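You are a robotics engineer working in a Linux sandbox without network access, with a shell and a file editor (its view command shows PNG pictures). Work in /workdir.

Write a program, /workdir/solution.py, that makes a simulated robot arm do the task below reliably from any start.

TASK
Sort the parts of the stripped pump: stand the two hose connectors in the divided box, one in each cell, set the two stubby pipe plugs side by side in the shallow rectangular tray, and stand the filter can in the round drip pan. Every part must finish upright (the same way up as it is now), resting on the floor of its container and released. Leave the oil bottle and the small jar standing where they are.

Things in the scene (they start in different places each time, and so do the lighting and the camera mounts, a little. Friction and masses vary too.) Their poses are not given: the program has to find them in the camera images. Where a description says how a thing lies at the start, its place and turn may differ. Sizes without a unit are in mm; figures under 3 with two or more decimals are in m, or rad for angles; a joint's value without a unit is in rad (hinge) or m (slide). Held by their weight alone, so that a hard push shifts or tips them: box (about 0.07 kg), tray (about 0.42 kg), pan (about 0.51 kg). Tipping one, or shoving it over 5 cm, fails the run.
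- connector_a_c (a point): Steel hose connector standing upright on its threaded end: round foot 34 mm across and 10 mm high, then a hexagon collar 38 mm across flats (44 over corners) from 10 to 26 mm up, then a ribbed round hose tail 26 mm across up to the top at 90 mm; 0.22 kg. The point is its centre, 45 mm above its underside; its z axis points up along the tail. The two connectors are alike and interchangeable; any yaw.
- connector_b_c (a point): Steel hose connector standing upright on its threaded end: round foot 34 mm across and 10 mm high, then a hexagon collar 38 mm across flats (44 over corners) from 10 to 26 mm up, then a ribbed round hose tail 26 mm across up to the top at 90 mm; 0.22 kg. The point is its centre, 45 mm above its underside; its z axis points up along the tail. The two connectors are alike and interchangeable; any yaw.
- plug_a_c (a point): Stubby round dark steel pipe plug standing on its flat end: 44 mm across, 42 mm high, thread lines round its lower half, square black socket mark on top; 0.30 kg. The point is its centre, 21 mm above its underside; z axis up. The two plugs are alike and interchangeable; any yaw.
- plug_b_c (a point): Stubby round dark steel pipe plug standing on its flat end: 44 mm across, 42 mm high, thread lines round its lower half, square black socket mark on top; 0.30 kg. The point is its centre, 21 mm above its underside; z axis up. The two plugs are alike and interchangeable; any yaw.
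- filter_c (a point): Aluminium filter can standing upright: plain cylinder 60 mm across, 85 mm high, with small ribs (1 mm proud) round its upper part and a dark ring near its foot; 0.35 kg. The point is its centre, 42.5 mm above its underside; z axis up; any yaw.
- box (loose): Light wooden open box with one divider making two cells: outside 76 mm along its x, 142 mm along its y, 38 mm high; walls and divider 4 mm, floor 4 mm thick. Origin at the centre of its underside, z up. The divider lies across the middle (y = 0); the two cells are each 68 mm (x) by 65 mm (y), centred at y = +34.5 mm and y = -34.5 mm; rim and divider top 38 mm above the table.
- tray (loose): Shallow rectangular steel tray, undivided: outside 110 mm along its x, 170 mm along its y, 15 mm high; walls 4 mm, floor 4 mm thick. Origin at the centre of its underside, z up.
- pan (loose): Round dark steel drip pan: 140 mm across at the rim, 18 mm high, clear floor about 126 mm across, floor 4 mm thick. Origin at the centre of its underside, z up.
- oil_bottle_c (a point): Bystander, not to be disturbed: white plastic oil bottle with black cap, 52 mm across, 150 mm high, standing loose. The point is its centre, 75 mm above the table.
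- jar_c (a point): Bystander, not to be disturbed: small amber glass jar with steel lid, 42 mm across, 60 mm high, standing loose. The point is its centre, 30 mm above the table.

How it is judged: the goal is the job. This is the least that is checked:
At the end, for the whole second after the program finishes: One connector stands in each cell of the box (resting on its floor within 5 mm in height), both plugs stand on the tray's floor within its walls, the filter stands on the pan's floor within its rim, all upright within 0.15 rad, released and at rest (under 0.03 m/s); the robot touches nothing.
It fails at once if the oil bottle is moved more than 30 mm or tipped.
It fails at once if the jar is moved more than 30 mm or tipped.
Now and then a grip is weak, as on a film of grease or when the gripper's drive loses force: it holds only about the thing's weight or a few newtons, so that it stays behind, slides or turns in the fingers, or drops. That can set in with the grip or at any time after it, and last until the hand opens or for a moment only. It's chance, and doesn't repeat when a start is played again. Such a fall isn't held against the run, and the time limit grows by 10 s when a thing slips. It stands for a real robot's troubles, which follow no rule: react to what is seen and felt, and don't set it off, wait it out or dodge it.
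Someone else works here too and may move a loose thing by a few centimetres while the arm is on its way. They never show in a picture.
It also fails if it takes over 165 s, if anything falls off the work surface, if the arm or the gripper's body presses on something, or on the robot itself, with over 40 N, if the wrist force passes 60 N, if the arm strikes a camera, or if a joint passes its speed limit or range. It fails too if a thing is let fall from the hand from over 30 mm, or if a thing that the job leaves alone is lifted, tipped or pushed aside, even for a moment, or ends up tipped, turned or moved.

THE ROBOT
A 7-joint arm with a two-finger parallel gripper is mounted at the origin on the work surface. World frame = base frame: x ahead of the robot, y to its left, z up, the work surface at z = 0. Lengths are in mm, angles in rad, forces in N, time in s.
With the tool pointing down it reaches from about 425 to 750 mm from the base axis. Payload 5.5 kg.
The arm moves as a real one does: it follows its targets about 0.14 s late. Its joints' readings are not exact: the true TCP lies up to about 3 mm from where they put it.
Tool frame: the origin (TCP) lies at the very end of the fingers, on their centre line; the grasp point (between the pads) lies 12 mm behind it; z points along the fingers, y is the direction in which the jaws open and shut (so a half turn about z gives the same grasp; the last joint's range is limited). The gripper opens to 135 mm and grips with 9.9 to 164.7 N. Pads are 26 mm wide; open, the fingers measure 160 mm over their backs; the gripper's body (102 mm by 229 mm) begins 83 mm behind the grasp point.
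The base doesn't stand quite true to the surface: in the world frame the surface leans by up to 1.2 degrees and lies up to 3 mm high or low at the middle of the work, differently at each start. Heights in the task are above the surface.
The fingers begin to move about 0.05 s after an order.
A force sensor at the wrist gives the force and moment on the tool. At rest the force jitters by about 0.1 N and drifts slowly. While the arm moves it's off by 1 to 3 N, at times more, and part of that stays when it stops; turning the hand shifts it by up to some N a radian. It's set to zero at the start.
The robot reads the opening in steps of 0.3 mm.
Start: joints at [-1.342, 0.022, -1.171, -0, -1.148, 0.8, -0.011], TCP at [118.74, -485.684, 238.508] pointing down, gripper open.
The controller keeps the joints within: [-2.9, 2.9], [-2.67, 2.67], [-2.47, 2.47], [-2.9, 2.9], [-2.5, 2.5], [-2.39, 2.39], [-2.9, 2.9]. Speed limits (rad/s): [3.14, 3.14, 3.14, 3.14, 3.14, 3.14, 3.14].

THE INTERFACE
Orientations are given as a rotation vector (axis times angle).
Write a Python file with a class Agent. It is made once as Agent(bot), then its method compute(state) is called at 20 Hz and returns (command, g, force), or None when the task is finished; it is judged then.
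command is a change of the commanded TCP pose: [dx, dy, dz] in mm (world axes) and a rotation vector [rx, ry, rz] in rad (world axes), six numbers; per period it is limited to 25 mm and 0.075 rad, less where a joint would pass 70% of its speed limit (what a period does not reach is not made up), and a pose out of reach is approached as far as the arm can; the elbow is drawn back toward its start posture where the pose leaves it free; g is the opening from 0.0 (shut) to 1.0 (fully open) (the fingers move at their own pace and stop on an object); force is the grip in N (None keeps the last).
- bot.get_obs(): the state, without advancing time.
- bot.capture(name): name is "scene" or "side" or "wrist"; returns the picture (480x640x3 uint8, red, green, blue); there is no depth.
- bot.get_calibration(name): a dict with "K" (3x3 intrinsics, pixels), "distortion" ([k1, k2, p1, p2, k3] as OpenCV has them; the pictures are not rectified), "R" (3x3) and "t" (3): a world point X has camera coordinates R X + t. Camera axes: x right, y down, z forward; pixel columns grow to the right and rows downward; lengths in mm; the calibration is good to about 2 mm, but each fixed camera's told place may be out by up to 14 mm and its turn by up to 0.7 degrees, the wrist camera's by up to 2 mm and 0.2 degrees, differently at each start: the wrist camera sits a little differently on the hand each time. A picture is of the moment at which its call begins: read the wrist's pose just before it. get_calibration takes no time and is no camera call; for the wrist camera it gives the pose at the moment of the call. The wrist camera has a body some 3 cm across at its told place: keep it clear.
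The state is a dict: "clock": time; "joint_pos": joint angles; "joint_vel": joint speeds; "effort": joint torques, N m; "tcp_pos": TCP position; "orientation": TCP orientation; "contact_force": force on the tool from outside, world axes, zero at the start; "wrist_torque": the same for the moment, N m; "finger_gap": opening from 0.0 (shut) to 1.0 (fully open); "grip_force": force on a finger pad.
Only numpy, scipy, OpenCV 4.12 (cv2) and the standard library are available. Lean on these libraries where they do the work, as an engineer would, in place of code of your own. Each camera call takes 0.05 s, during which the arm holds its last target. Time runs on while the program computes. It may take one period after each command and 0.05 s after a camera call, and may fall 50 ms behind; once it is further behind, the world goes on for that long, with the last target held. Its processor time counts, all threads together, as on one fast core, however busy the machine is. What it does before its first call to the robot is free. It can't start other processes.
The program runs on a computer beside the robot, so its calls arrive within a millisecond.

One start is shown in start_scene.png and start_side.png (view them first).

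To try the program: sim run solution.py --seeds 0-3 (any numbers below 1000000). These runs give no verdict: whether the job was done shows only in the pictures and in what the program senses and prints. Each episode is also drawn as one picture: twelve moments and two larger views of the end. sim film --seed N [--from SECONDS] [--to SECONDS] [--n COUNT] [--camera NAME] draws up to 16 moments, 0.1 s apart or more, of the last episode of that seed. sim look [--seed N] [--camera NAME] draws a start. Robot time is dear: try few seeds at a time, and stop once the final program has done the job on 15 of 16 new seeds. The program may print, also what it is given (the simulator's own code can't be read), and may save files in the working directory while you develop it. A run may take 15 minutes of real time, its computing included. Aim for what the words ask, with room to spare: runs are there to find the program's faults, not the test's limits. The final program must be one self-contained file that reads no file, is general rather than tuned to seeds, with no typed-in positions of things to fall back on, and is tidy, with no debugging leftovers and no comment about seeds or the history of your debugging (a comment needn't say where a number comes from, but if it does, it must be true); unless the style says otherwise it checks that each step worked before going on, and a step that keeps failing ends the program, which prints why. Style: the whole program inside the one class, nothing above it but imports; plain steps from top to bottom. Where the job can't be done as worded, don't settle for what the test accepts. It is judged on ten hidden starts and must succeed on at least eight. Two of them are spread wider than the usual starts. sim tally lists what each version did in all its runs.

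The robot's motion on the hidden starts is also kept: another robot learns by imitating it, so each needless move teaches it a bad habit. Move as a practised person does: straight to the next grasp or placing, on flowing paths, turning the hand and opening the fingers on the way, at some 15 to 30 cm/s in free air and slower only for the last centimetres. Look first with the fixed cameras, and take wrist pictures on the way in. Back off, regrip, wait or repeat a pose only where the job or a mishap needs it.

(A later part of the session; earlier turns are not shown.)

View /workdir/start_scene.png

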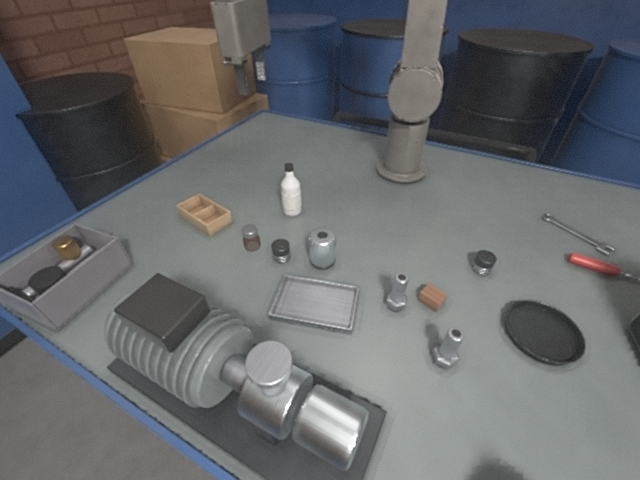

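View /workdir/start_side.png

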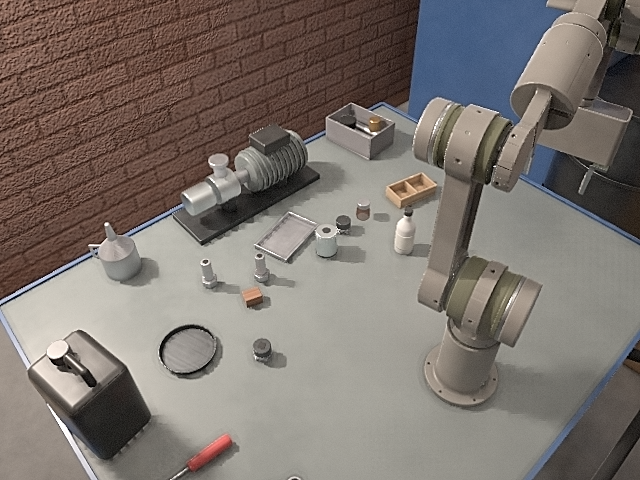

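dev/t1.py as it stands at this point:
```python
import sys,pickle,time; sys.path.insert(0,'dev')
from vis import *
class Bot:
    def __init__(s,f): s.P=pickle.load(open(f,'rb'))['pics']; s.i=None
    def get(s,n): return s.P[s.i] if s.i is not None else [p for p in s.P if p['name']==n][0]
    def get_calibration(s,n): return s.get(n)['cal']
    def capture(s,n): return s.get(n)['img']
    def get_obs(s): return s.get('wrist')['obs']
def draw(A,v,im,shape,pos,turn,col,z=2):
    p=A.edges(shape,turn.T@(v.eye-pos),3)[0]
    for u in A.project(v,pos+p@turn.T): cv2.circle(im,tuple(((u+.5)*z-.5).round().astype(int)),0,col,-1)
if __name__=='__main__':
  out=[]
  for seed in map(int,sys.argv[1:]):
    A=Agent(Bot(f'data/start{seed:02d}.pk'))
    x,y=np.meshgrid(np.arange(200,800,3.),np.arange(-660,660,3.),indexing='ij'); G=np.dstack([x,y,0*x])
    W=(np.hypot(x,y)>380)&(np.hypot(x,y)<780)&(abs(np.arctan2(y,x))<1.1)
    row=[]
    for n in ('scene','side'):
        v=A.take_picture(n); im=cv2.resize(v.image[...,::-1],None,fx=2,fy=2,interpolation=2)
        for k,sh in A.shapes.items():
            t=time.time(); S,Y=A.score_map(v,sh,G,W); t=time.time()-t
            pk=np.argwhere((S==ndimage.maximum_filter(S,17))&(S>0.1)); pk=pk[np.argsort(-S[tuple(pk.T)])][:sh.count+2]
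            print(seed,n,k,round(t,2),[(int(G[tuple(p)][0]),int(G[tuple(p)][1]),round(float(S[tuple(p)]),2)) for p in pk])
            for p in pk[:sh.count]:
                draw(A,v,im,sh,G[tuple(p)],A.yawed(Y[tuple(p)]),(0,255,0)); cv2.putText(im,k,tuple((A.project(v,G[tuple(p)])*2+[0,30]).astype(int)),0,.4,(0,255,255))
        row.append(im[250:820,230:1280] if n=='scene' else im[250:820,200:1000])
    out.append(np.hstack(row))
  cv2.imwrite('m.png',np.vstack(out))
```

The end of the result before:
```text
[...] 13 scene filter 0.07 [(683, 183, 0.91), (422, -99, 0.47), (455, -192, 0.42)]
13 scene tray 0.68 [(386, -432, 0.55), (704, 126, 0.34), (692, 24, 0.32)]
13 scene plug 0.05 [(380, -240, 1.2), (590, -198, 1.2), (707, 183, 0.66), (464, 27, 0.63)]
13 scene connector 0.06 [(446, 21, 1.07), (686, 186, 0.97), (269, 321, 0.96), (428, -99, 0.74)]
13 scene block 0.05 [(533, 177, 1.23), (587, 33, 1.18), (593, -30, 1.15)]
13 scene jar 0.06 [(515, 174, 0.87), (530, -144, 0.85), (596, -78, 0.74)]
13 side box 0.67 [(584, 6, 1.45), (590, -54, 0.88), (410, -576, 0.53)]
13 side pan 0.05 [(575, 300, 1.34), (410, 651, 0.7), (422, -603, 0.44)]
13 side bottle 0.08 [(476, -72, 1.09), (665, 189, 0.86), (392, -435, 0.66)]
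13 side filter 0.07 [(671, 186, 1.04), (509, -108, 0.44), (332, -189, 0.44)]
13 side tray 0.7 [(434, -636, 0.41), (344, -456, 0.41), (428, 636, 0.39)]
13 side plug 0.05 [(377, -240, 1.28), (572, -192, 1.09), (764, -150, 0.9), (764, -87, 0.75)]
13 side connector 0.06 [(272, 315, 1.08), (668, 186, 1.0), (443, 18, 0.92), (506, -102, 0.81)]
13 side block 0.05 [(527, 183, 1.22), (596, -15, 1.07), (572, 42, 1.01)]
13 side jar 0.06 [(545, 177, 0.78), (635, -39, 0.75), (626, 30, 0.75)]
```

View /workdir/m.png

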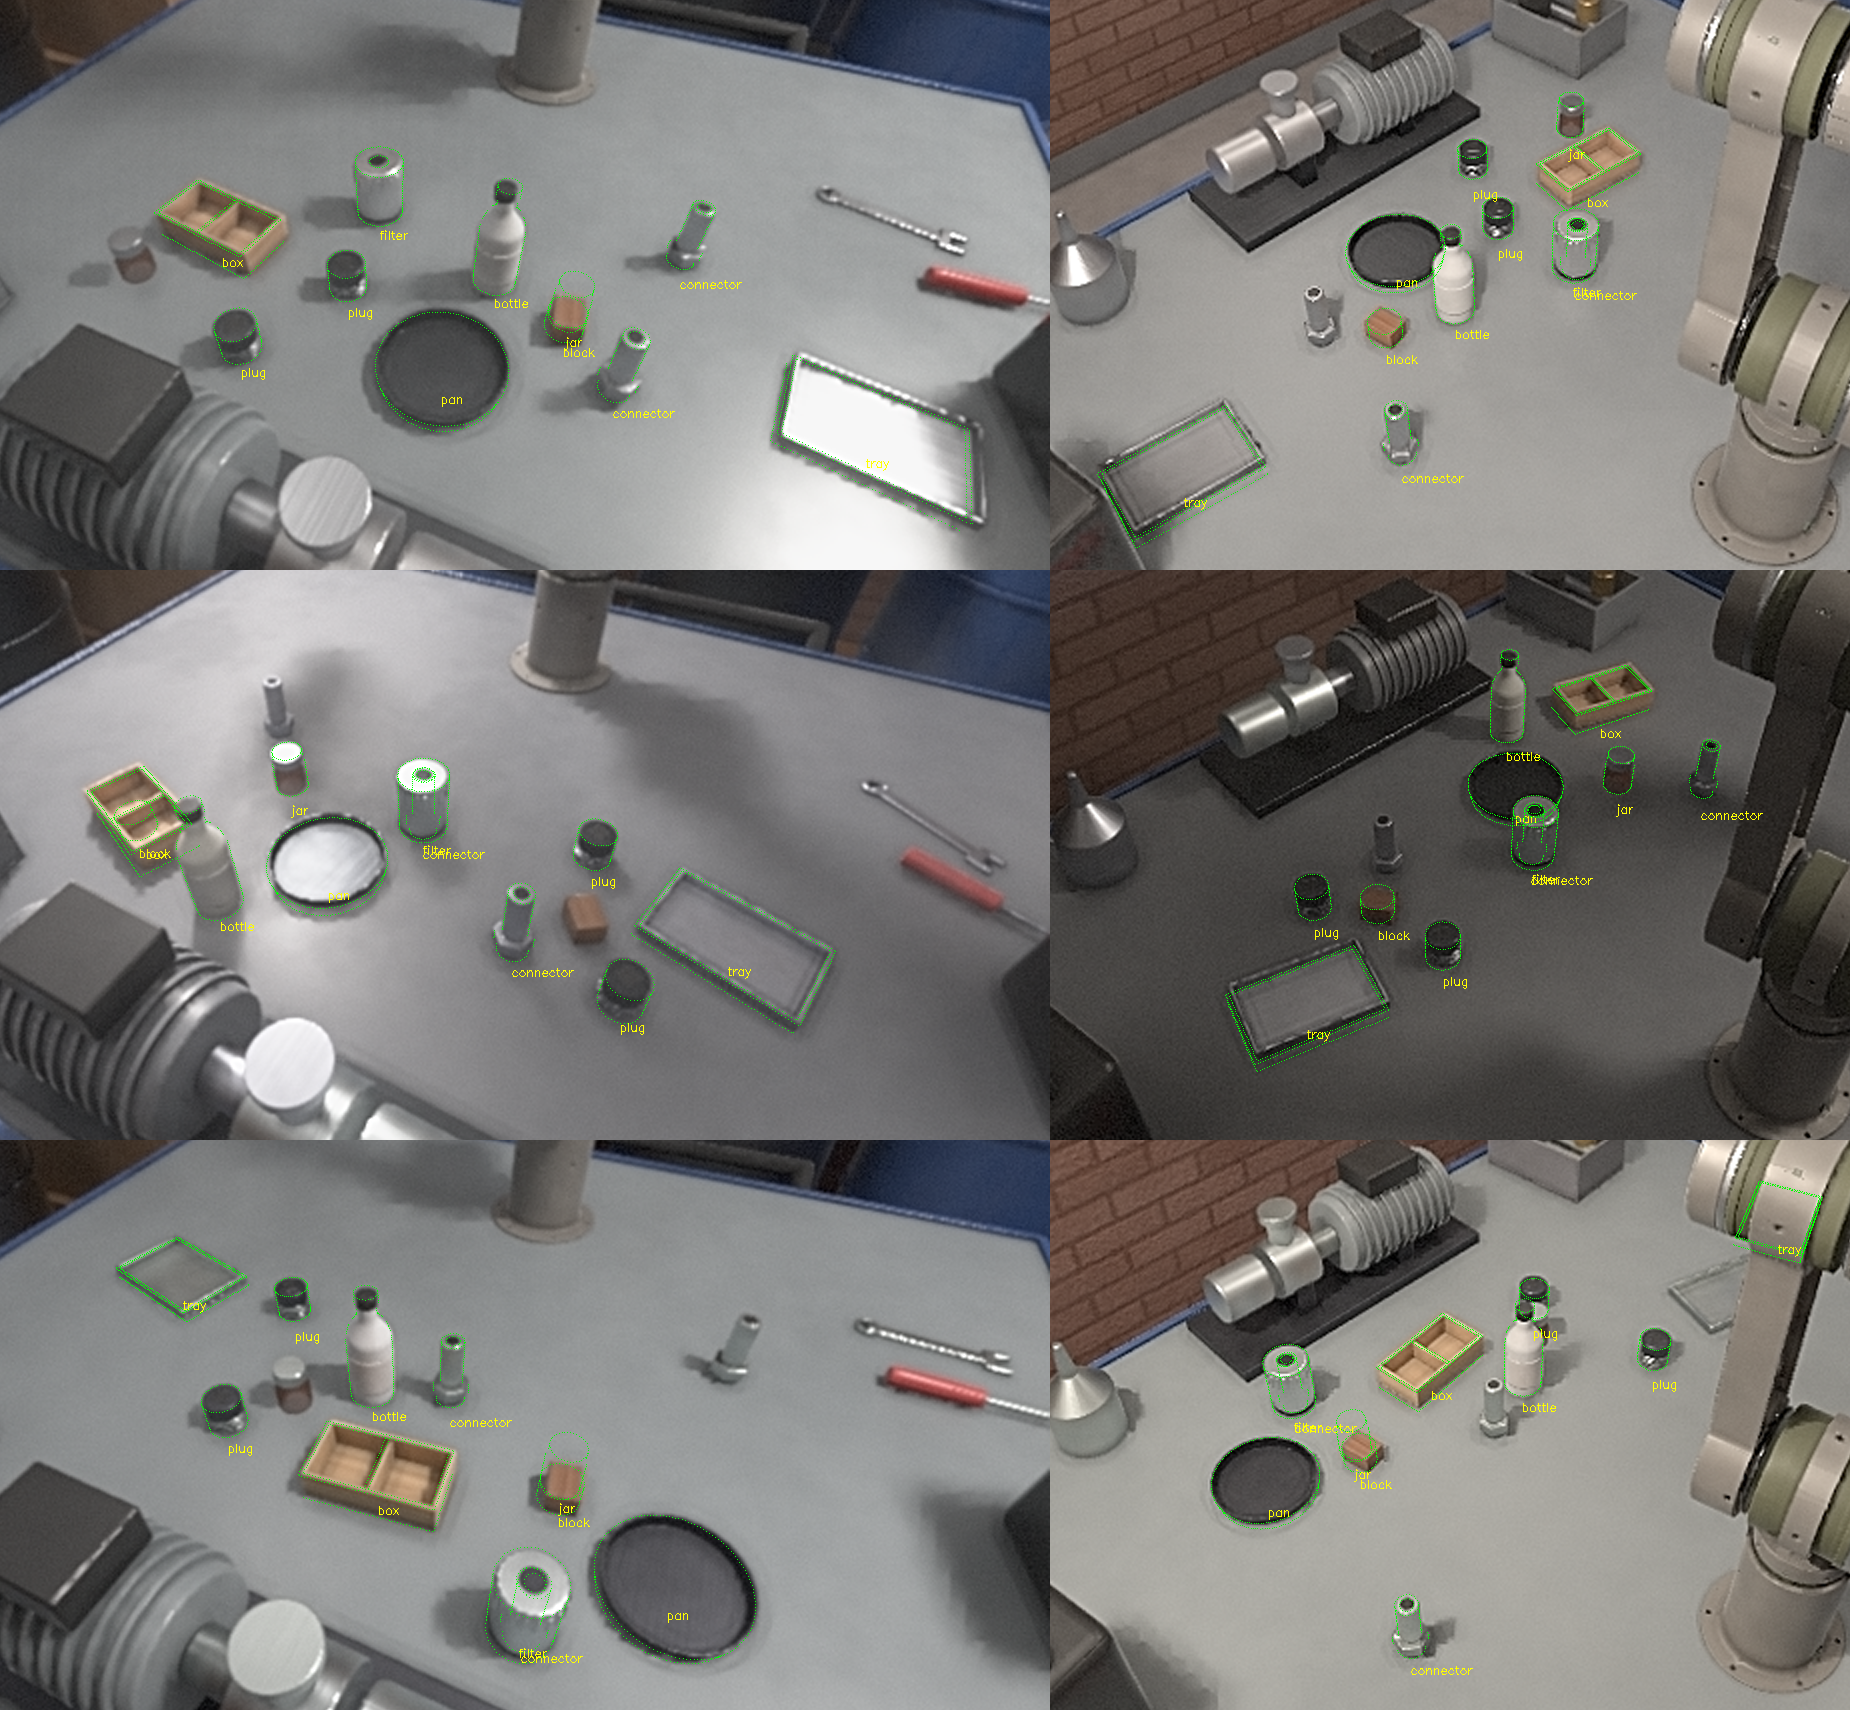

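```bash
cd /workdir; cat >> dev/vis.py <<'E'

    def hull(self, shape, pos, turn):
        """Points whose convex hull holds a thing."""
        if shape.half:
            points = [(i * shape.half[0], j * shape.half[1], z) for i in (-1, 1) for j in (-1, 1) for z in (0, shape.top)]
        else:
            points = [(r * np.cos(a), r * np.sin(a), z) for r, z in shape.outline for a in np.arange(12) * np.pi / 6]
        return pos + np.array(points) @ turn.T

    def blank(self, view, picture, points, border=2):
        """Wipe the outline of some world points from a picture of the view."""
        outline = cv2.convexHull((self.project(view, points) * view.scale).round().astype(np.int32))
        mask = np.zeros(picture.shape[:2], np.uint8)
        cv2.fillConvexPoly(mask, outline, 1)
        cv2.polylines(mask, [outline], True, 1, 2 * border)
        x, y, w, h = cv2.boundingRect(mask)
        picture[y:y + h, x:x + w][mask[y:y + h, x:x + w] > 0] = 0

    def sample(self, view, picture, points, outside=0):
        pixels = (self.project(view, points) * view.scale).astype(np.float32)
        return cv2.remap(picture, pixels, None, cv2.INTER_NEAREST, borderValue=outside)

    def survey(self):
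        views = [self.take_picture(name) for name in ("scene", "side")]
        x, y = np.meshgrid(np.arange(160, 790, 3.0), np.arange(-690, 690, 3.0), indexing="ij")
        grid = np.dstack([x, y, 0 * x])
        free = (np.hypot(x, y) > 380) & (np.hypot(x, y) < 780) & (np.abs(np.arctan2(y, x)) < 1.1)
        self.clutter_masks = [self.not_bench(view) for view in views]
        self.things = []
        for view in views:
            view.ground = self.project(view, grid + (0, 0, 10)).astype(np.float32)
        for shape in self.shapes.values():
            maps = []
            for view in views:
                busy = np.hypot(view.features[..., 0], view.features[..., 1]) if shape.kind != "box" else view.features[..., 5]
                busy = cv2.remap(cv2.blur(busy, (3, 3)), view.ground, None, cv2.INTER_NEAREST)
                busy = cv2.blur(busy, (int(shape.radius * 0.7),) * 2)
                maps.append(self.score_map(view, shape, grid, free & (busy > (0.4 if shape.kind == "box" else 0.1))))
            for _ in range(shape.count):
                near = [ndimage.maximum_filter(score * free, 25) for score, _ in maps]
                total = np.array([(maps[i][0] * free).clip(0) ** 2 + 0.99 * np.minimum(near[1 - i], maps[i][0]).clip(0) ** 2 for i in (0, 1)])
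                first, i, j = np.unravel_index(total.argmax(), total.shape)
                window = free & (np.abs(grid - grid[i, j]).max(-1) < 38)
                cells = [np.unravel_index((score * window).argmax(), free.shape) for score, _ in maps]
                scores = np.array([score[cell] for (score, _), cell in zip(maps, cells)])
                trusted = scores > 0.7 * scores.max()
                pos = np.mean([grid[cell] for cell, ok in zip(cells, trusted) if ok], axis=0)
                thing = Record(shape=shape, pos=pos, turn=self.yawed(maps[first][1][i, j]), scores=scores)
                self.things.append(thing)
                for view, mask, cell, ok in zip(views, self.clutter_masks, cells, trusted):
                    if ok:
                        self.blank(view, view.features, self.hull(shape, grid[cell], thing.turn), 1)
                    self.blank(view, mask, self.hull(shape, grid[cell] if ok else pos, thing.turn), 5)
                free &= np.hypot(x - pos[0], y - pos[1]) > (min(shape.half) if shape.half else shape.radius) + 20
                thing.rival = np.sqrt((total * free).max() / total.max())
        self.views = views
        self.map_clutter(views)

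    def not_bench(self, view):
        """Mask of all that is not part of the bench's smooth top."""
        rough = np.hypot(view.features[..., 0], view.features[..., 1])
        rough = cv2.blur(rough, (3, 3))
        smooth = cv2.erode((rough < 0.3).astype(np.uint8), np.ones((3, 3)))
        _, labels = cv2.connectedComponents(smooth, connectivity=4)
        a = np.linspace(-0.8, 0.8, 60)
        ring = self.sample(view, labels.astype(np.float32), np.array([np.c_[r * np.cos(a), r * np.sin(a), 0 * a] for r in (350, 450, 550, 650)]))
        votes = np.bincount(ring.astype(int).ravel())
        votes[0] = 0
        bench = np.isin(labels, np.flatnonzero(votes >= 8)).astype(np.uint8)
        return 1 - cv2.dilate(bench, np.ones((7, 7)))

    def map_clutter(self, views):
        """Heights of the workshop's other gear: columns that cover the bench in both pictures."""
        x, y = np.meshgrid(np.arange(100, 950, 10.0), np.arange(-850, 850, 10.0), indexing="ij")
        masks = [cv2.morphologyEx(mask, cv2.MORPH_OPEN, np.ones((11, 11))) for mask in self.clutter_masks]
        solid, height = np.hypot(x, y) > 600, np.zeros(x.shape)
        for z in range(10, 300, 20):
            for view, mask in zip(views, masks):
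                solid &= self.sample(view, mask, np.dstack([x, y, 0 * x + z]), 1) > 0
            height[solid] = z + 20
        self.hmap = height
E
cat > dev/t2.py <<'E'
from t1 import *
from multiprocessing import Pool
def one(seed):
    A=Agent(Bot(f'data/start{seed:02d}.pk')); t=time.process_time(); A.survey(); t=time.process_time()-t
    s=f'{seed} {t:.1f}s '+' '.join(f'{h.shape.kind[:4]} {h.scores[0]:.2f}/{h.scores[1]:.2f}'+(f'!{h.rival:.2f}' if h.rival>.75 and (i==10 or A.things[i+1].shape is not h.shape) else '') for i,h in enumerate(A.things))
    ims=[]
    for v,m in zip(A.views,A.clutter_masks):
        im=v.image[...,::-1].copy(); im[m>0,2]=160
        for h in A.things: cv2.putText(im,h.shape.kind[:3],tuple((A.project(v,h.pos)+[-10,0]).astype(int)),0,.45,(0,255,255))
        ims.append(im)
    H=cv2.applyColorMap((A.hmap*.8).astype('u1'),cv2.COLORMAP_JET); H=cv2.resize(H,None,fx=4,fy=4,interpolation=0)
    for h in A.things: cv2.circle(H,(int((h.pos[1]+850)*.4),int((h.pos[0]-100)*.4)),int(h.shape.radius*.4),(255,255,255))
    return s,np.hstack([ims[0][110:450],ims[1][110:450,:520],H])
if __name__=='__main__':
    R=Pool(4).map(one,range(int(sys.argv[1]),int(sys.argv[2])))
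    for s,_ in R: print(s)
    for k in range(0,len(R),6): cv2.imwrite(f'm{k//6}.png',np.vstack([r[1] for r in R[k:k+6]]))
E
python3 dev/t2.py 0 40
```

View /workdir/m1.png

```text
0 2.5s box 1.38/1.37 pan 1.18/1.08 bott 0.88/0.95 filt 0.73/0.89 tray 0.77/0.64 plug 1.19/1.30 plug 1.12/1.30 conn 0.92/1.02 conn 1.00/0.93 bloc 1.21/1.27 jar 0.82/1.04
1 2.1s box 1.57/1.37 pan 1.20/1.35 bott 0.95/1.21 filt 1.05/0.97 tray 0.55/0.44 plug 1.19/1.33 plug 1.12/1.27 conn 1.04/1.10 conn 0.96/0.31 bloc 1.11/1.24!0.94 jar 0.85/0.67
2 2.1s box 1.21/1.40 pan 1.32/1.23 bott 1.04/0.96 filt 0.27/0.81!0.80 tray 0.74/0.71 plug 1.21/1.22 plug 1.22/1.17 conn 1.00/0.92 conn 0.95/0.89 bloc 1.30/1.38 jar 0.95/0.76
3 2.3s box 1.43/1.45 pan 1.26/0.73 bott 1.23/1.09 filt 0.84/0.92 tray 0.75/0.73 plug 1.26/1.24 plug 1.12/1.24 conn 1.06/1.12 conn 0.89/1.02 bloc 1.35/1.31 jar 0.83/0.65
4 2.4s box 1.51/1.23 pan 1.05/1.29 bott 0.97/1.02 filt 1.09/1.03 tray 0.77/0.54 plug 1.10/1.26 plug 1.22/0.70 conn 0.94/1.12 conn 0.99/1.01 bloc 1.10/1.17!0.77 jar 1.09/1.10
5 2.3s box 1.44/1.41 pan 0.89/1.08 bott 0.30/1.31 filt 0.79/0.35 tray 0.76/0.65 plug 1.22/1.27 plug 1.17/1.31 conn 1.13/1.03 conn 1.04/1.00 bloc 1.19/1.21 jar 0.77/0.79
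6 2.3s box 1.51/1.31 pan 1.03/1.32 bott 0.44/1.22 filt 1.13/0.89 tray 0.84/0.71 plug 1.12/1.30 plug 1.04/1.28 conn 0.87/1.08 conn 0.88/1.04 bloc 1.20/1.27!0.86 jar 0.95/1.04
7 2.1s box 1.22/1.52 pan 1.12/1.22 bott 0.63/1.02!0.82 filt 0.69/1.14 tray 0.63/0.80 plug 1.32/1.29 plug 1.27/1.23 conn 1.03/0.27 conn 0.28/0.91 bloc 1.16/1.27 jar 0.90/0.67
8 2.3s box 1.22/1.40 pan 1.12/0.99 bott 0.59/0.97!0.88 filt 1.07/0.30 tray 0.74/0.67 plug 1.14/1.27 plug 1.15/1.25 conn 1.08/1.05 conn 0.75/1.05 bloc 1.06/1.10!0.87 jar 1.07/1.02
9 2.3s box 1.53/1.38 pan 1.23/1.22 bott 1.10/1.22 filt 0.84/0.94 tray 0.72/0.45 plug 1.25/1.21 plug 1.15/1.21 conn 1.00/0.90 conn 0.85/0.89 bloc 1.19/1.30!0.84 jar 1.01/0.91
10 2.1s box 1.60/1.37 pan 1.08/0.55 bott 0.86/0.99 filt 1.08/0.81 tray 0.81/0.60 plug 1.18/1.22 plug 0.94/1.23 conn 1.17/1.06 conn 1.01/0.64 bloc 1.10/1.01!0.80 jar 0.89/0.98
11 2.3s box 1.59/1.28 pan 1.20/0.94 bott 0.86/0.78 filt 1.11/0.84 tray 0.73/0.60 plug 1.19/1.13 plug 1.09/1.13 conn 0.66/0.86 conn 0.79/0.12!0.82 bloc 1.37/1.27 jar 1.21/0.76
12 2.1s box 1.06/1.30 pan 1.06/0.99 bott 0.00/1.00!0.98 filt 0.72/0.62 tray 0.68/0.73 plug 1.19/1.11 plug 1.14/1.09!0.77 conn 0.88/0.45 conn 0.92/0.25!0.94 bloc 1.26/1.25!0.80 jar 1.09/1.12
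13 2.1s box 1.62/1.45 pan 1.26/1.35 bott 1.02/1.11 filt 0.94/1.02 tray 0.55/0.33 plug 1.19/1.30 plug 1.19/0.87 conn 0.99/1.02 conn 1.05/0.95 bloc 1.21/1.25 jar 0.82/0.24!0.76
14 2.1s box 1.33/1.11 pan 1.27/1.06 bott 1.12/0.88 filt 0.88/1.11 tray 0.56/0.81 plug 1.20/1.18 plug 1.15/1.19 conn 1.04/1.16 conn 0.95/0.85 bloc 1.09/1.23 jar 0.81/0.96
15 2.1s box 1.43/1.43 pan 1.32/1.00 bott 0.93/0.91!0.77 filt 0.81/0.72 tray 0.62/0.34 plug 1.16/1.23 plug 1.12/1.19 conn 0.86/0.99 conn 0.82/0.84 bloc 1.27/1.40 jar 0.85/0.98
16 1.9s box 1.56/1.53 pan 1.29/1.23 bott 0.80/0.85!0.89 filt 0.91/0.25 tray 0.71/0.78 plug 1.25/1.22 plug 1.05/1.24 conn 0.98/1.26 conn 0.96/1.03 bloc 1.28/0.20!0.88 jar 0.91/0.81
17 2.1s box 1.56/1.47 pan 1.30/1.24 bott 0.91/1.18 filt 0.94/0.84 tray 0.76/0.73 plug 1.25/1.33 plug 1.26/1.31 conn 1.18/1.06 conn 0.91/1.16 bloc 1.24/1.28!0.76 jar 0.84/1.02
18 2.1s box 1.46/1.20 pan 1.13/1.33 bott 0.91/0.68!0.76 filt 1.03/0.93 tray 0.73/0.54 plug 1.20/1.28 plug 1.02/1.19 conn 1.08/1.05 conn 0.99/0.53 bloc 1.02/1.24 jar 0.98/0.91
19 2.1s box 1.57/1.29 pan 1.07/1.12 bott 1.05/0.23!0.96 filt 0.83/1.07 tray 0.66/0.72 plug 1.23/1.27 plug 1.24/1.22 conn 0.95/1.01 conn 1.07/0.48 bloc 0.10/1.28!0.91 jar 0.76/0.89
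20 2.4s box 1.53/0.99 pan 1.22/1.19 bott 1.01/0.99 filt 0.78/1.03 tray 0.65/0.69 plug 1.13/1.23 plug 1.04/1.22 conn 1.36/0.92 conn 1.07/0.95 bloc 0.90/1.26!0.86 jar 1.31/0.55
21 2.1s box 1.35/1.35 pan 1.37/1.27 bott 1.20/0.77 filt 0.95/1.09 tray 0.68/0.68 plug 1.29/1.26 plug 1.16/0.85!0.78 conn 1.09/0.99 conn 1.02/0.66 bloc 1.30/1.10!0.87 jar 0.77/0.56
22 2.0s box 1.35/0.00 pan 1.31/1.23 bott 1.20/0.94 filt 0.96/0.99 tray 0.54/0.57 plug 1.23/1.16 plug 1.25/0.98 conn 0.96/0.94 conn 0.87/0.95 bloc 1.18/0.99 jar 0.81/0.72
23 2.1s box 1.06/1.46 pan 1.25/1.04 bott 0.00/0.97!0.96 filt 0.88/1.14 tray 0.56/0.80 plug 1.11/1.24 plug 1.17/1.17 conn 0.92/1.06 conn 0.21/0.95!0.96 bloc 0.87/1.04!0.81 jar 1.02/1.11
24 2.0s box 1.59/1.56 pan 1.23/0.62 bott 1.13/1.20 filt 0.87/0.80 tray 0.60/0.55 plug 1.21/1.20 plug 1.21/1.18 conn 0.92/1.00 conn 0.97/0.24 bloc 0.67/1.27!0.97 jar 0.87/1.04
25 2.0s box 1.39/1.47 pan 1.21/0.93 bott 0.99/0.94 filt 0.83/0.72 tray 0.64/0.73 plug 1.18/1.05 plug 1.23/0.49!0.79 conn 1.00/0.62 conn 0.27/0.99 bloc 1.30/0.75 jar 0.78/0.92
26 2.2s box 1.51/1.24 pan 1.20/1.30 bott 0.96/1.15 filt 0.94/0.89 tray 0.71/0.73 plug 1.13/1.33 plug 1.15/1.26 conn 0.96/1.06 conn 0.84/0.92 bloc 1.24/1.36!0.92 jar 1.08/1.18
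27 2.0s box 1.39/1.47 pan 1.27/1.19 bott 0.00/1.05!0.87 filt 1.01/1.05 tray 0.56/0.77 plug 1.22/1.23 plug 1.12/0.78!0.86 conn 0.90/1.07 conn 1.00/0.66 bloc 1.22/1.05!0.84 jar 0.88/1.03
28 2.0s box 1.41/1.36 pan 1.23/1.28 bott 1.10/1.02 filt 0.76/0.98 tray 0.72/0.72 plug 1.20/1.20 plug 1.11/1.17 conn 0.70/0.71 conn 0.29/0.87!0.93 bloc 1.23/1.30 jar 1.04/1.21
29 2.1s box 1.46/1.35 pan 1.16/1.20 bott 1.10/0.94 filt 0.99/0.89 tray 0.64/0.45 plug 1.17/1.04 plug 1.02/1.11 conn 0.91/1.00 conn 0.93/0.88 bloc 1.15/1.22!0.84 jar 1.01/0.83
30 2.1s box 1.52/1.46 pan 1.19/0.91 bott 0.99/0.90!0.83 filt 1.02/1.09 tray 0.62/0.73 plug 1.22/1.28 plug 1.13/1.18 conn 1.05/0.97 conn 0.96/0.93 bloc 1.25/1.29 jar 0.92/1.09
31 2.2s box 0.00/1.24 pan 1.18/1.26 bott 0.91/1.00 filt 1.07/0.77 tray 0.67/0.69 plug 1.21/1.21 plug 1.14/1.24 conn 0.78/0.92 conn 0.70/0.94 bloc 0.81/1.08!0.97 jar 0.99/1.29
32 2.0s box 1.41/1.30 pan 1.34/1.06 bott 1.05/0.42!0.78 filt 0.97/0.93 tray 0.80/0.76 plug 1.20/1.22 plug 1.18/1.19 conn 0.91/0.88 conn 0.16/1.05 bloc 1.16/1.17!0.76 jar 1.02/0.86
33 2.0s box 1.50/1.39 pan 1.21/1.23 bott 0.89/1.07 filt 0.91/0.89 tray 0.73/0.63 plug 1.23/1.28 plug 1.23/1.26 conn 0.94/0.94 conn 0.90/0.84 bloc 1.27/0.59!0.75 jar 1.04/0.98
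34 2.0s box 1.40/1.18 pan 1.24/0.86 bott 1.16/0.90 filt 0.98/1.09 tray 0.62/0.82 plug 1.20/1.01 plug 1.03/0.99 conn 0.95/0.96 conn 1.04/0.67 bloc 1.19/1.04 jar 0.83/0.96
35 2.3s box 1.53/1.38 pan 1.18/1.19 bott 0.72/0.90!0.77 filt 1.05/1.03 tray 0.69/0.65 plug 1.28/1.29 plug 1.23/1.28 conn 1.06/1.13 conn 0.94/0.23 bloc 1.37/1.33 jar 1.24/1.22
36 2.3s box 1.42/1.40 pan 1.30/0.98 bott 1.21/0.96 filt 0.82/1.11 tray 0.61/0.71 plug 1.27/1.09 plug 1.25/1.01 conn 0.95/0.88 conn 0.75/0.84 bloc 0.75/1.11!0.98 jar 1.15/0.71
37 2.1s box 1.40/1.34 pan 1.19/1.14 bott 0.99/1.23 filt 0.90/0.96 tray 0.65/0.54 plug 1.20/1.24 plug 1.15/1.24 conn 0.88/1.11 conn 1.01/0.60 bloc 0.89/1.27 jar 0.88/0.97
38 2.1s box 1.46/1.38 pan 1.22/0.87 bott 0.99/1.04!0.76 filt 0.88/0.75 tray 0.67/0.83 plug 1.11/1.18 plug 1.15/1.13 conn 0.93/0.92 conn 0.96/0.71 bloc 1.25/1.38 jar 0.60/1.11
39 2.1s box 1.34/1.41 pan 1.29/1.07 bott 0.95/0.48!0.88 filt 0.91/1.12 tray 0.66/0.72 plug 1.15/1.20 plug 1.08/1.21 conn 0.95/1.11 conn 0.89/0.85 bloc 1.05/0.92 jar 0.79/1.01
```

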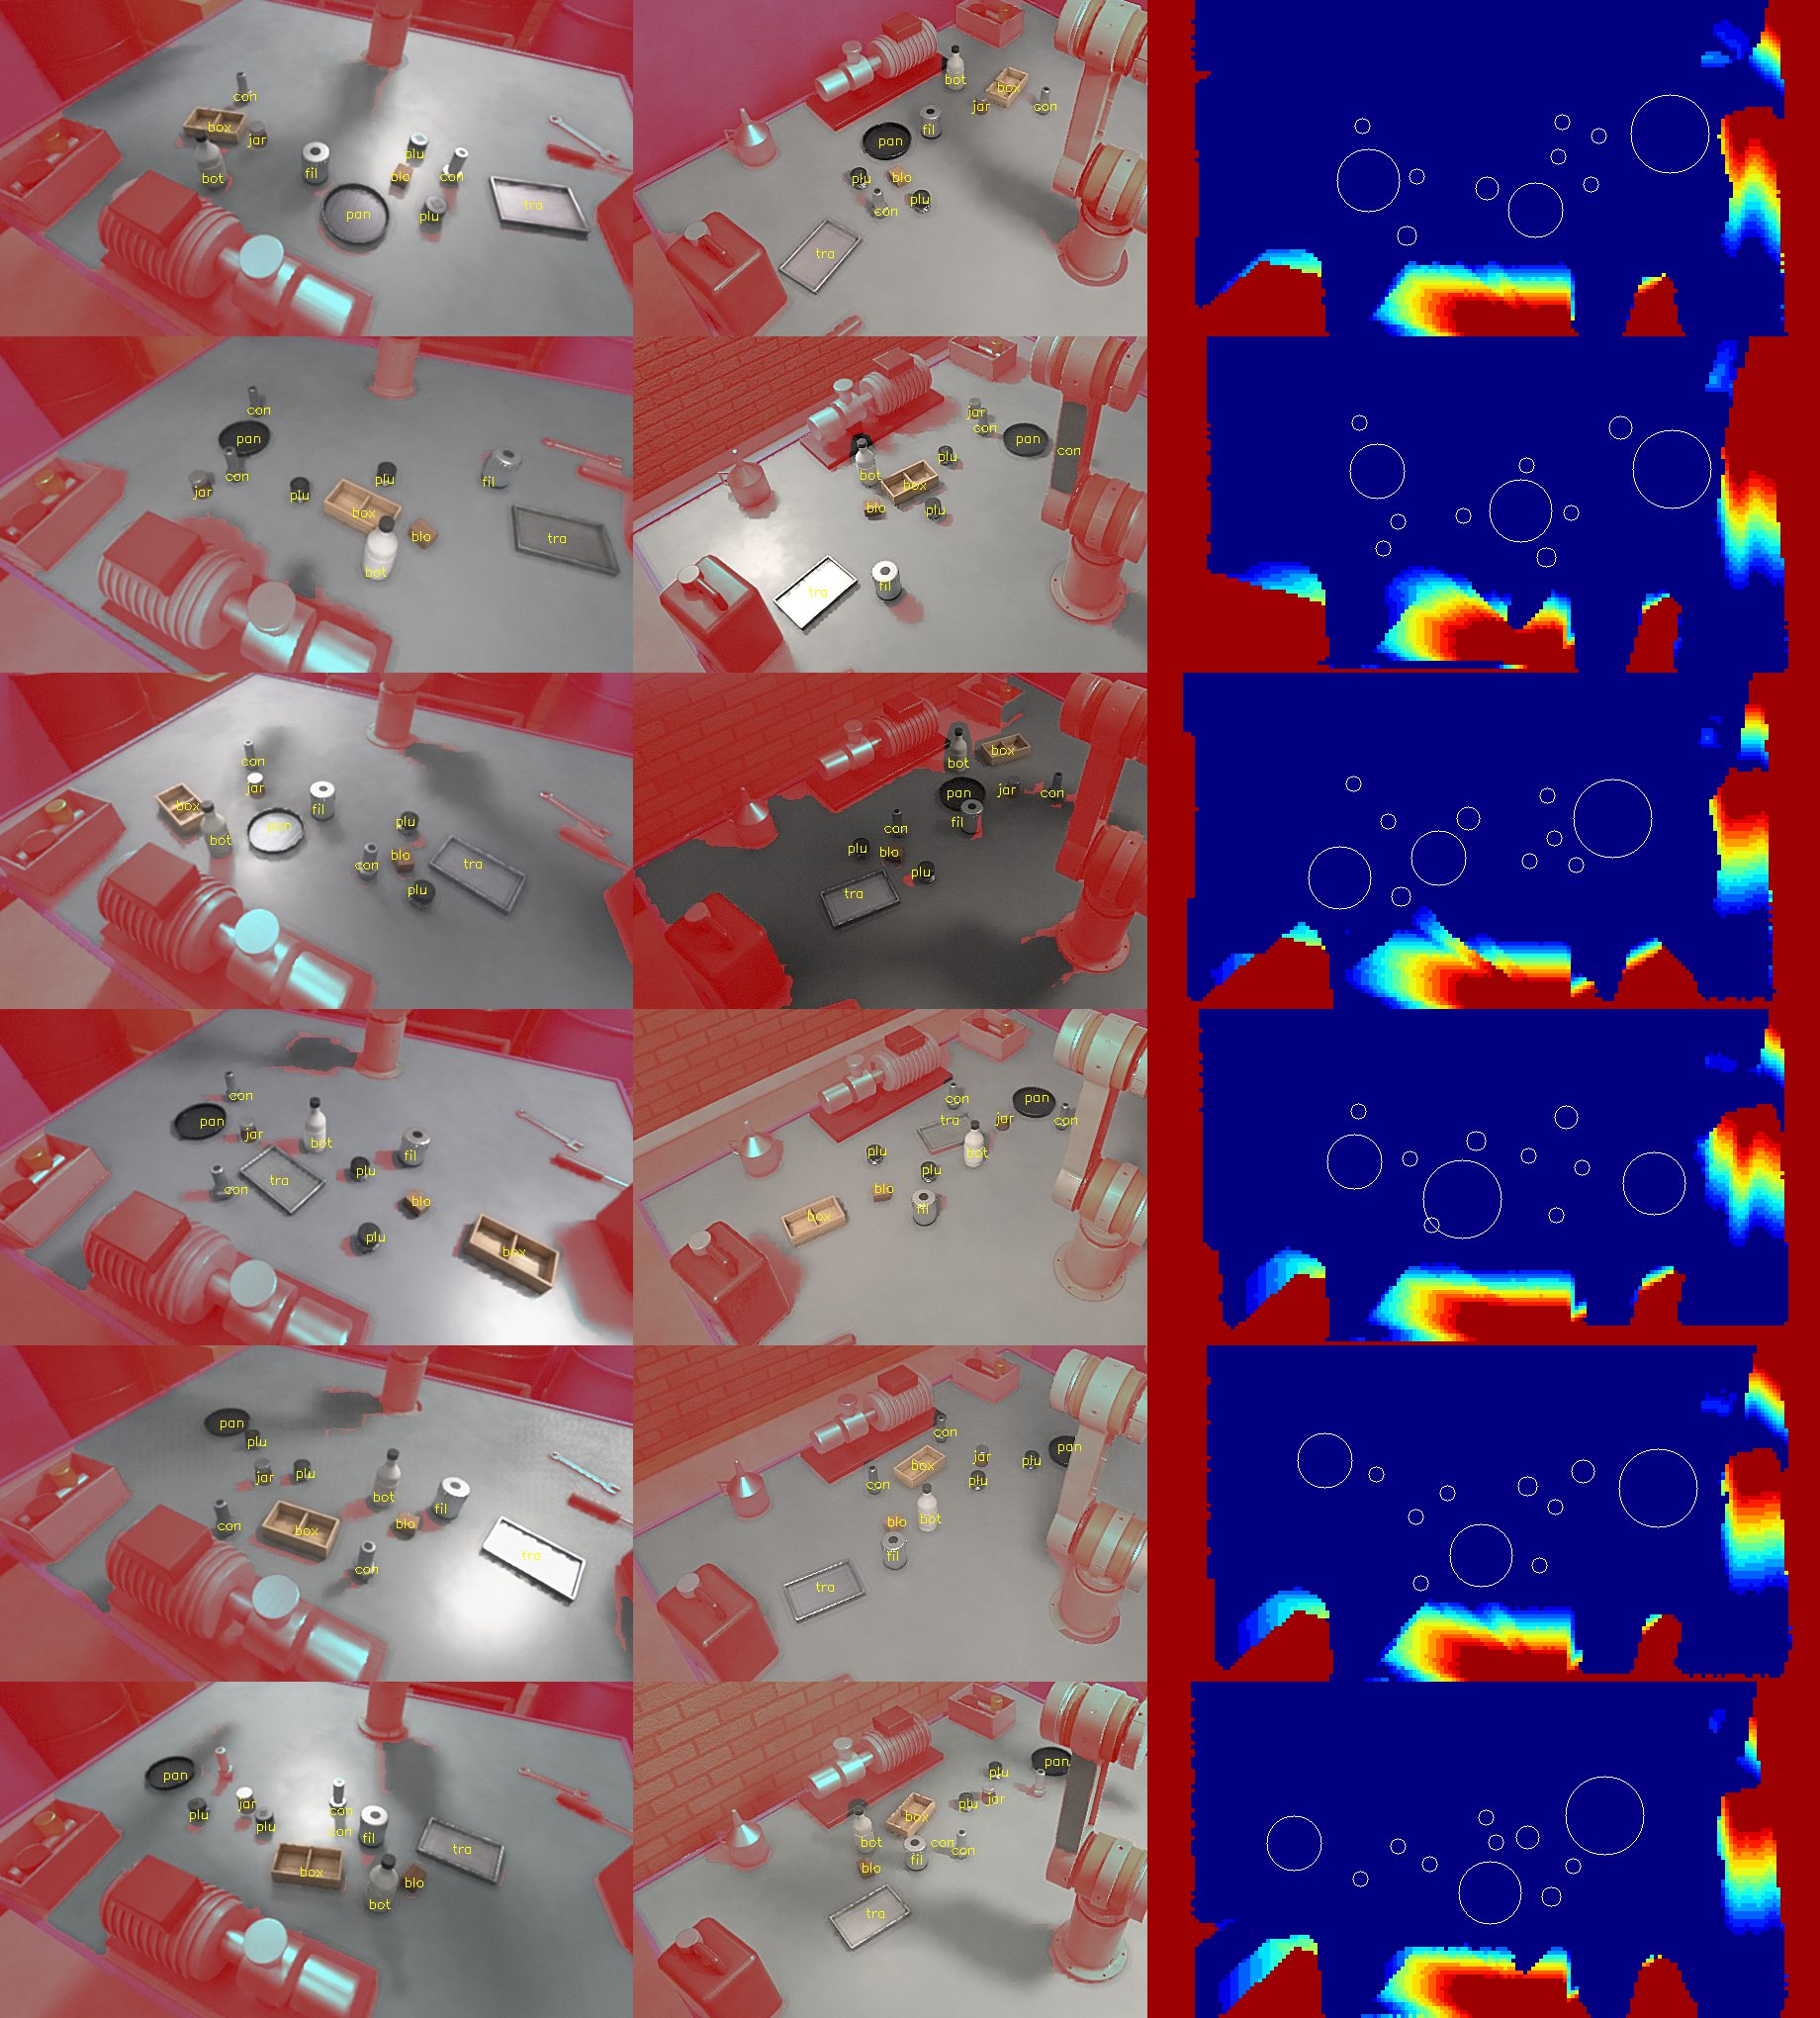

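```bash
cd /workdir; cat > dev/t3.py <<'E'
from t1 import *
import glob
T={}
for f in sorted(glob.glob('data/p*')):
    b=Bot(f);A=Agent(b);A.survey()
    for i,p in enumerate(b.P):
        if p['name']!='wrist': continue
        b.i=i; v=A.take_picture('wrist')
        for h in A.things:
            u=A.project(v,h.pos+[0,0,h.shape.top/2])
            if not(70<u[0]<570 and 60<u[1]<330): continue
            best=(-9,)
            for z in range(-12,13,3):
              for yaw in (np.arange(-.12,.13,.03) if h.shape.half else [0]):
                g=np.arange(-36,37,1.5); S=h.pos+np.array([(a,c,z) for a in g for c in g]); turn=A.yawed(yaw)@h.turn
                s=A.match(v,h.shape,S,turn)
                if s.max()>best[0]: best=(s.max(),S[s.argmax()],turn)
            im=cv2.resize(v.image[...,::-1],None,fx=2,fy=2,interpolation=2); draw(A,v,im,h.shape,best[1],best[2],(0,255,0))
            c=(A.project(v,best[1]+[0,0,h.shape.top/2])*2).astype(int); r=260 if h.shape.radius>50 else 150
            cr=cv2.resize(cv2.getRectSubPix(im,(2*r,2*r),tuple(map(float,c))),(300,300),interpolation=cv2.INTER_AREA) ;cv2.putText(cr,f'{best[0]:.2f} z{best[1][2]:.0f}',(0,15),0,.5,(0,255,255))
            T.setdefault(h.shape.kind,[]).append(cr)
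R=[np.hstack((T[k]*6)[:12:2] if len(T[k])>8 else (T[k]*6)[:6]) for k in T if k not in('block',)]
cv2.imwrite('m.png',np.vstack(R))
E
python3 dev/t3.py
```

View /workdir/m.png

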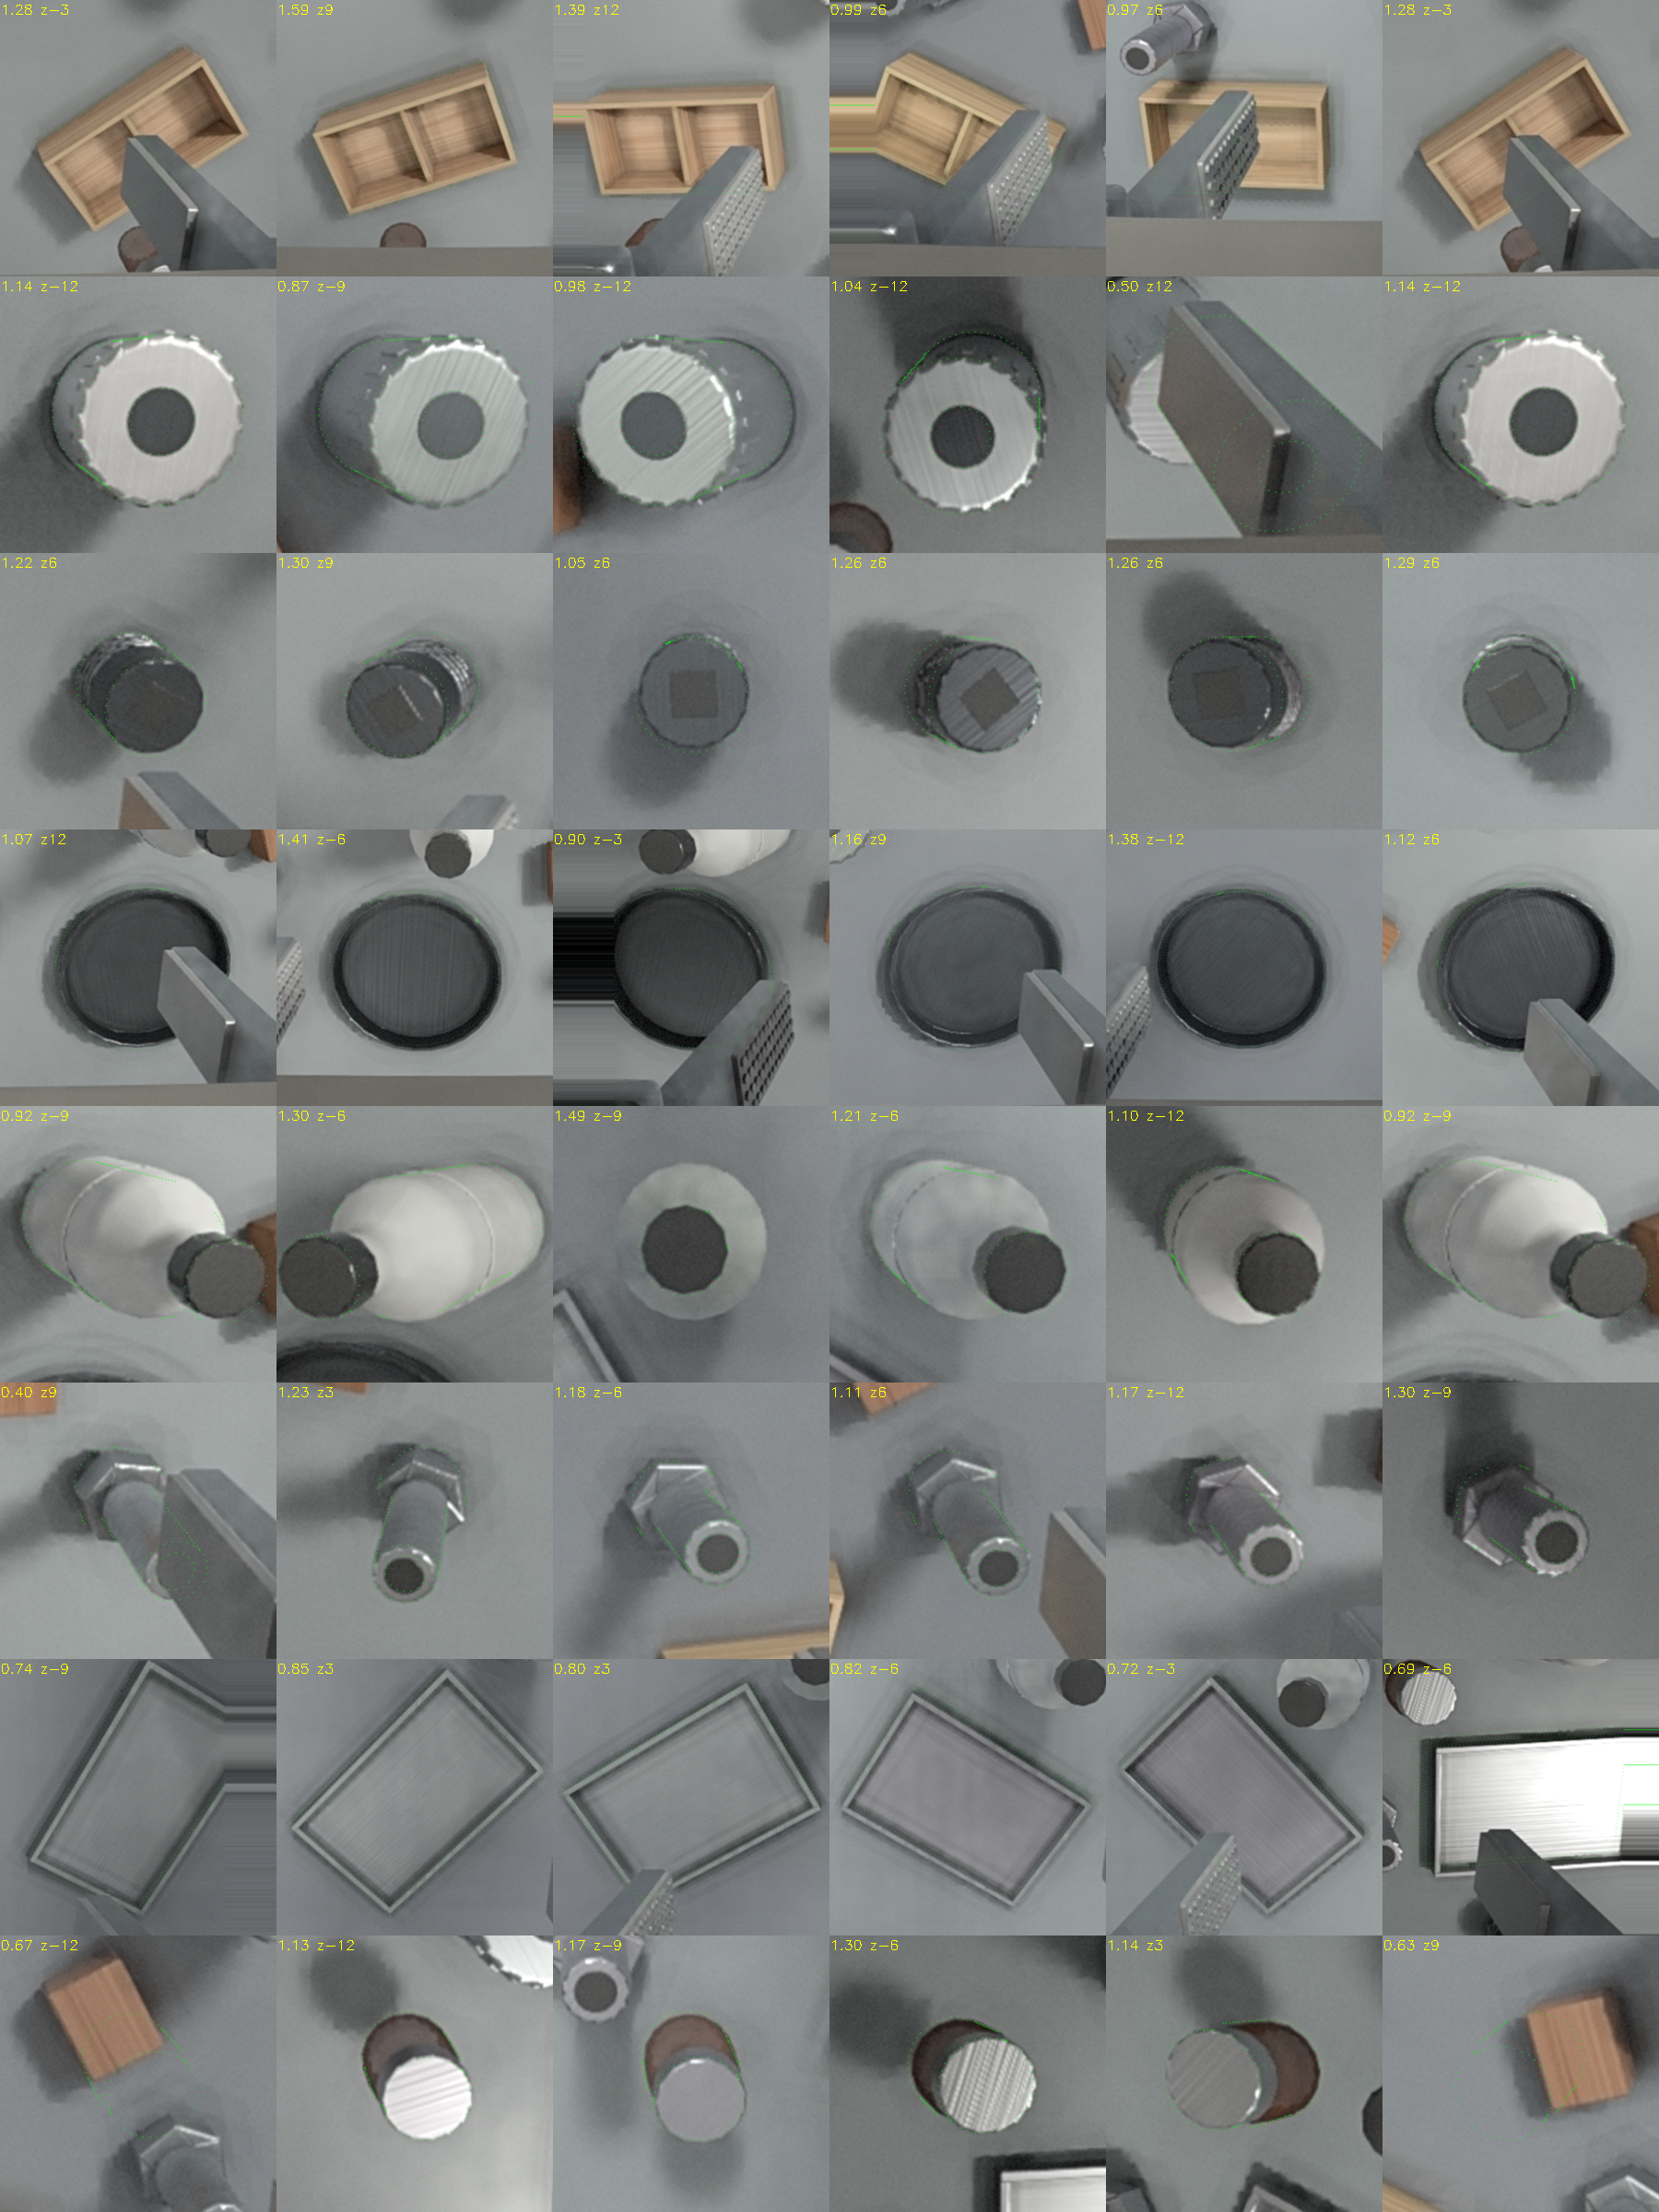

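```bash
cd /workdir; python3 -c "
import pickle,numpy as np
np.set_printoptions(precision=2,suppress=True)
d=pickle.load(open('data/p000.pk','rb'))
a0=None
for s in d['log'][:24]:
  p=s['tcp_pos'];a=np.arctan2(p[1],p[0]);a0=a0 or a
  print(round(s['clock'],2),round((a-a0)/.025,3),s['joint_vel'][0].round(2),s['contact_force'])
"
```

```text
0.0 0.0 -0.0 [0. 0. 0.]
0.2 0.0 0.01 [-0.35 -0.06 -0.27]
0.25 0.17 0.18 [-2.94 -0.63 -0.14]
0.3 0.697 0.33 [-2.7  -0.33  0.64]
0.35 1.457 0.42 [-1.27  1.78  1.14]
0.4 2.343 0.46 [-2.09 -0.19  0.76]
0.45 3.291 0.48 [-0.37  0.03  1.03]
0.5 4.27 0.49 [-0.95 -0.06  0.53]
0.55 5.261 0.5 [-1.11  0.48 -1.57]
0.6 6.258 0.5 [-2.13 -0.33 -0.01]
0.65 7.256 0.5 [-1.7   1.39  0.15]
0.7 8.256 0.5 [-2.52 -0.19  0.  ]
0.75 9.256 0.5 [-3.4  -1.1   0.94]
0.8 10.246 0.47 [-0.48  1.29 -0.68]
0.85 11.015 0.3 [0.9  0.37 0.12]
0.9 11.469 0.17 [-0.75  0.66 -0.3 ]
0.95 11.71 0.08 [-1.39 -0.08 -0.33]
1.0 11.828 0.04 [-1.34  0.52 -0.43]
1.1 11.925 0.04 [-3.67 -0.92 -0.24]
1.15 12.167 0.21 [-4.07 -1.4  -0.18]
1.2 12.731 0.35 [-2.69  0.01 -0.61]
1.25 13.51 0.42 [-3.41 -0.57  0.05]
1.3 14.405 0.46 [-4.08 -0.6  -0.36]
1.35 15.359 0.48 [-3.19  0.66 -1.71]
```

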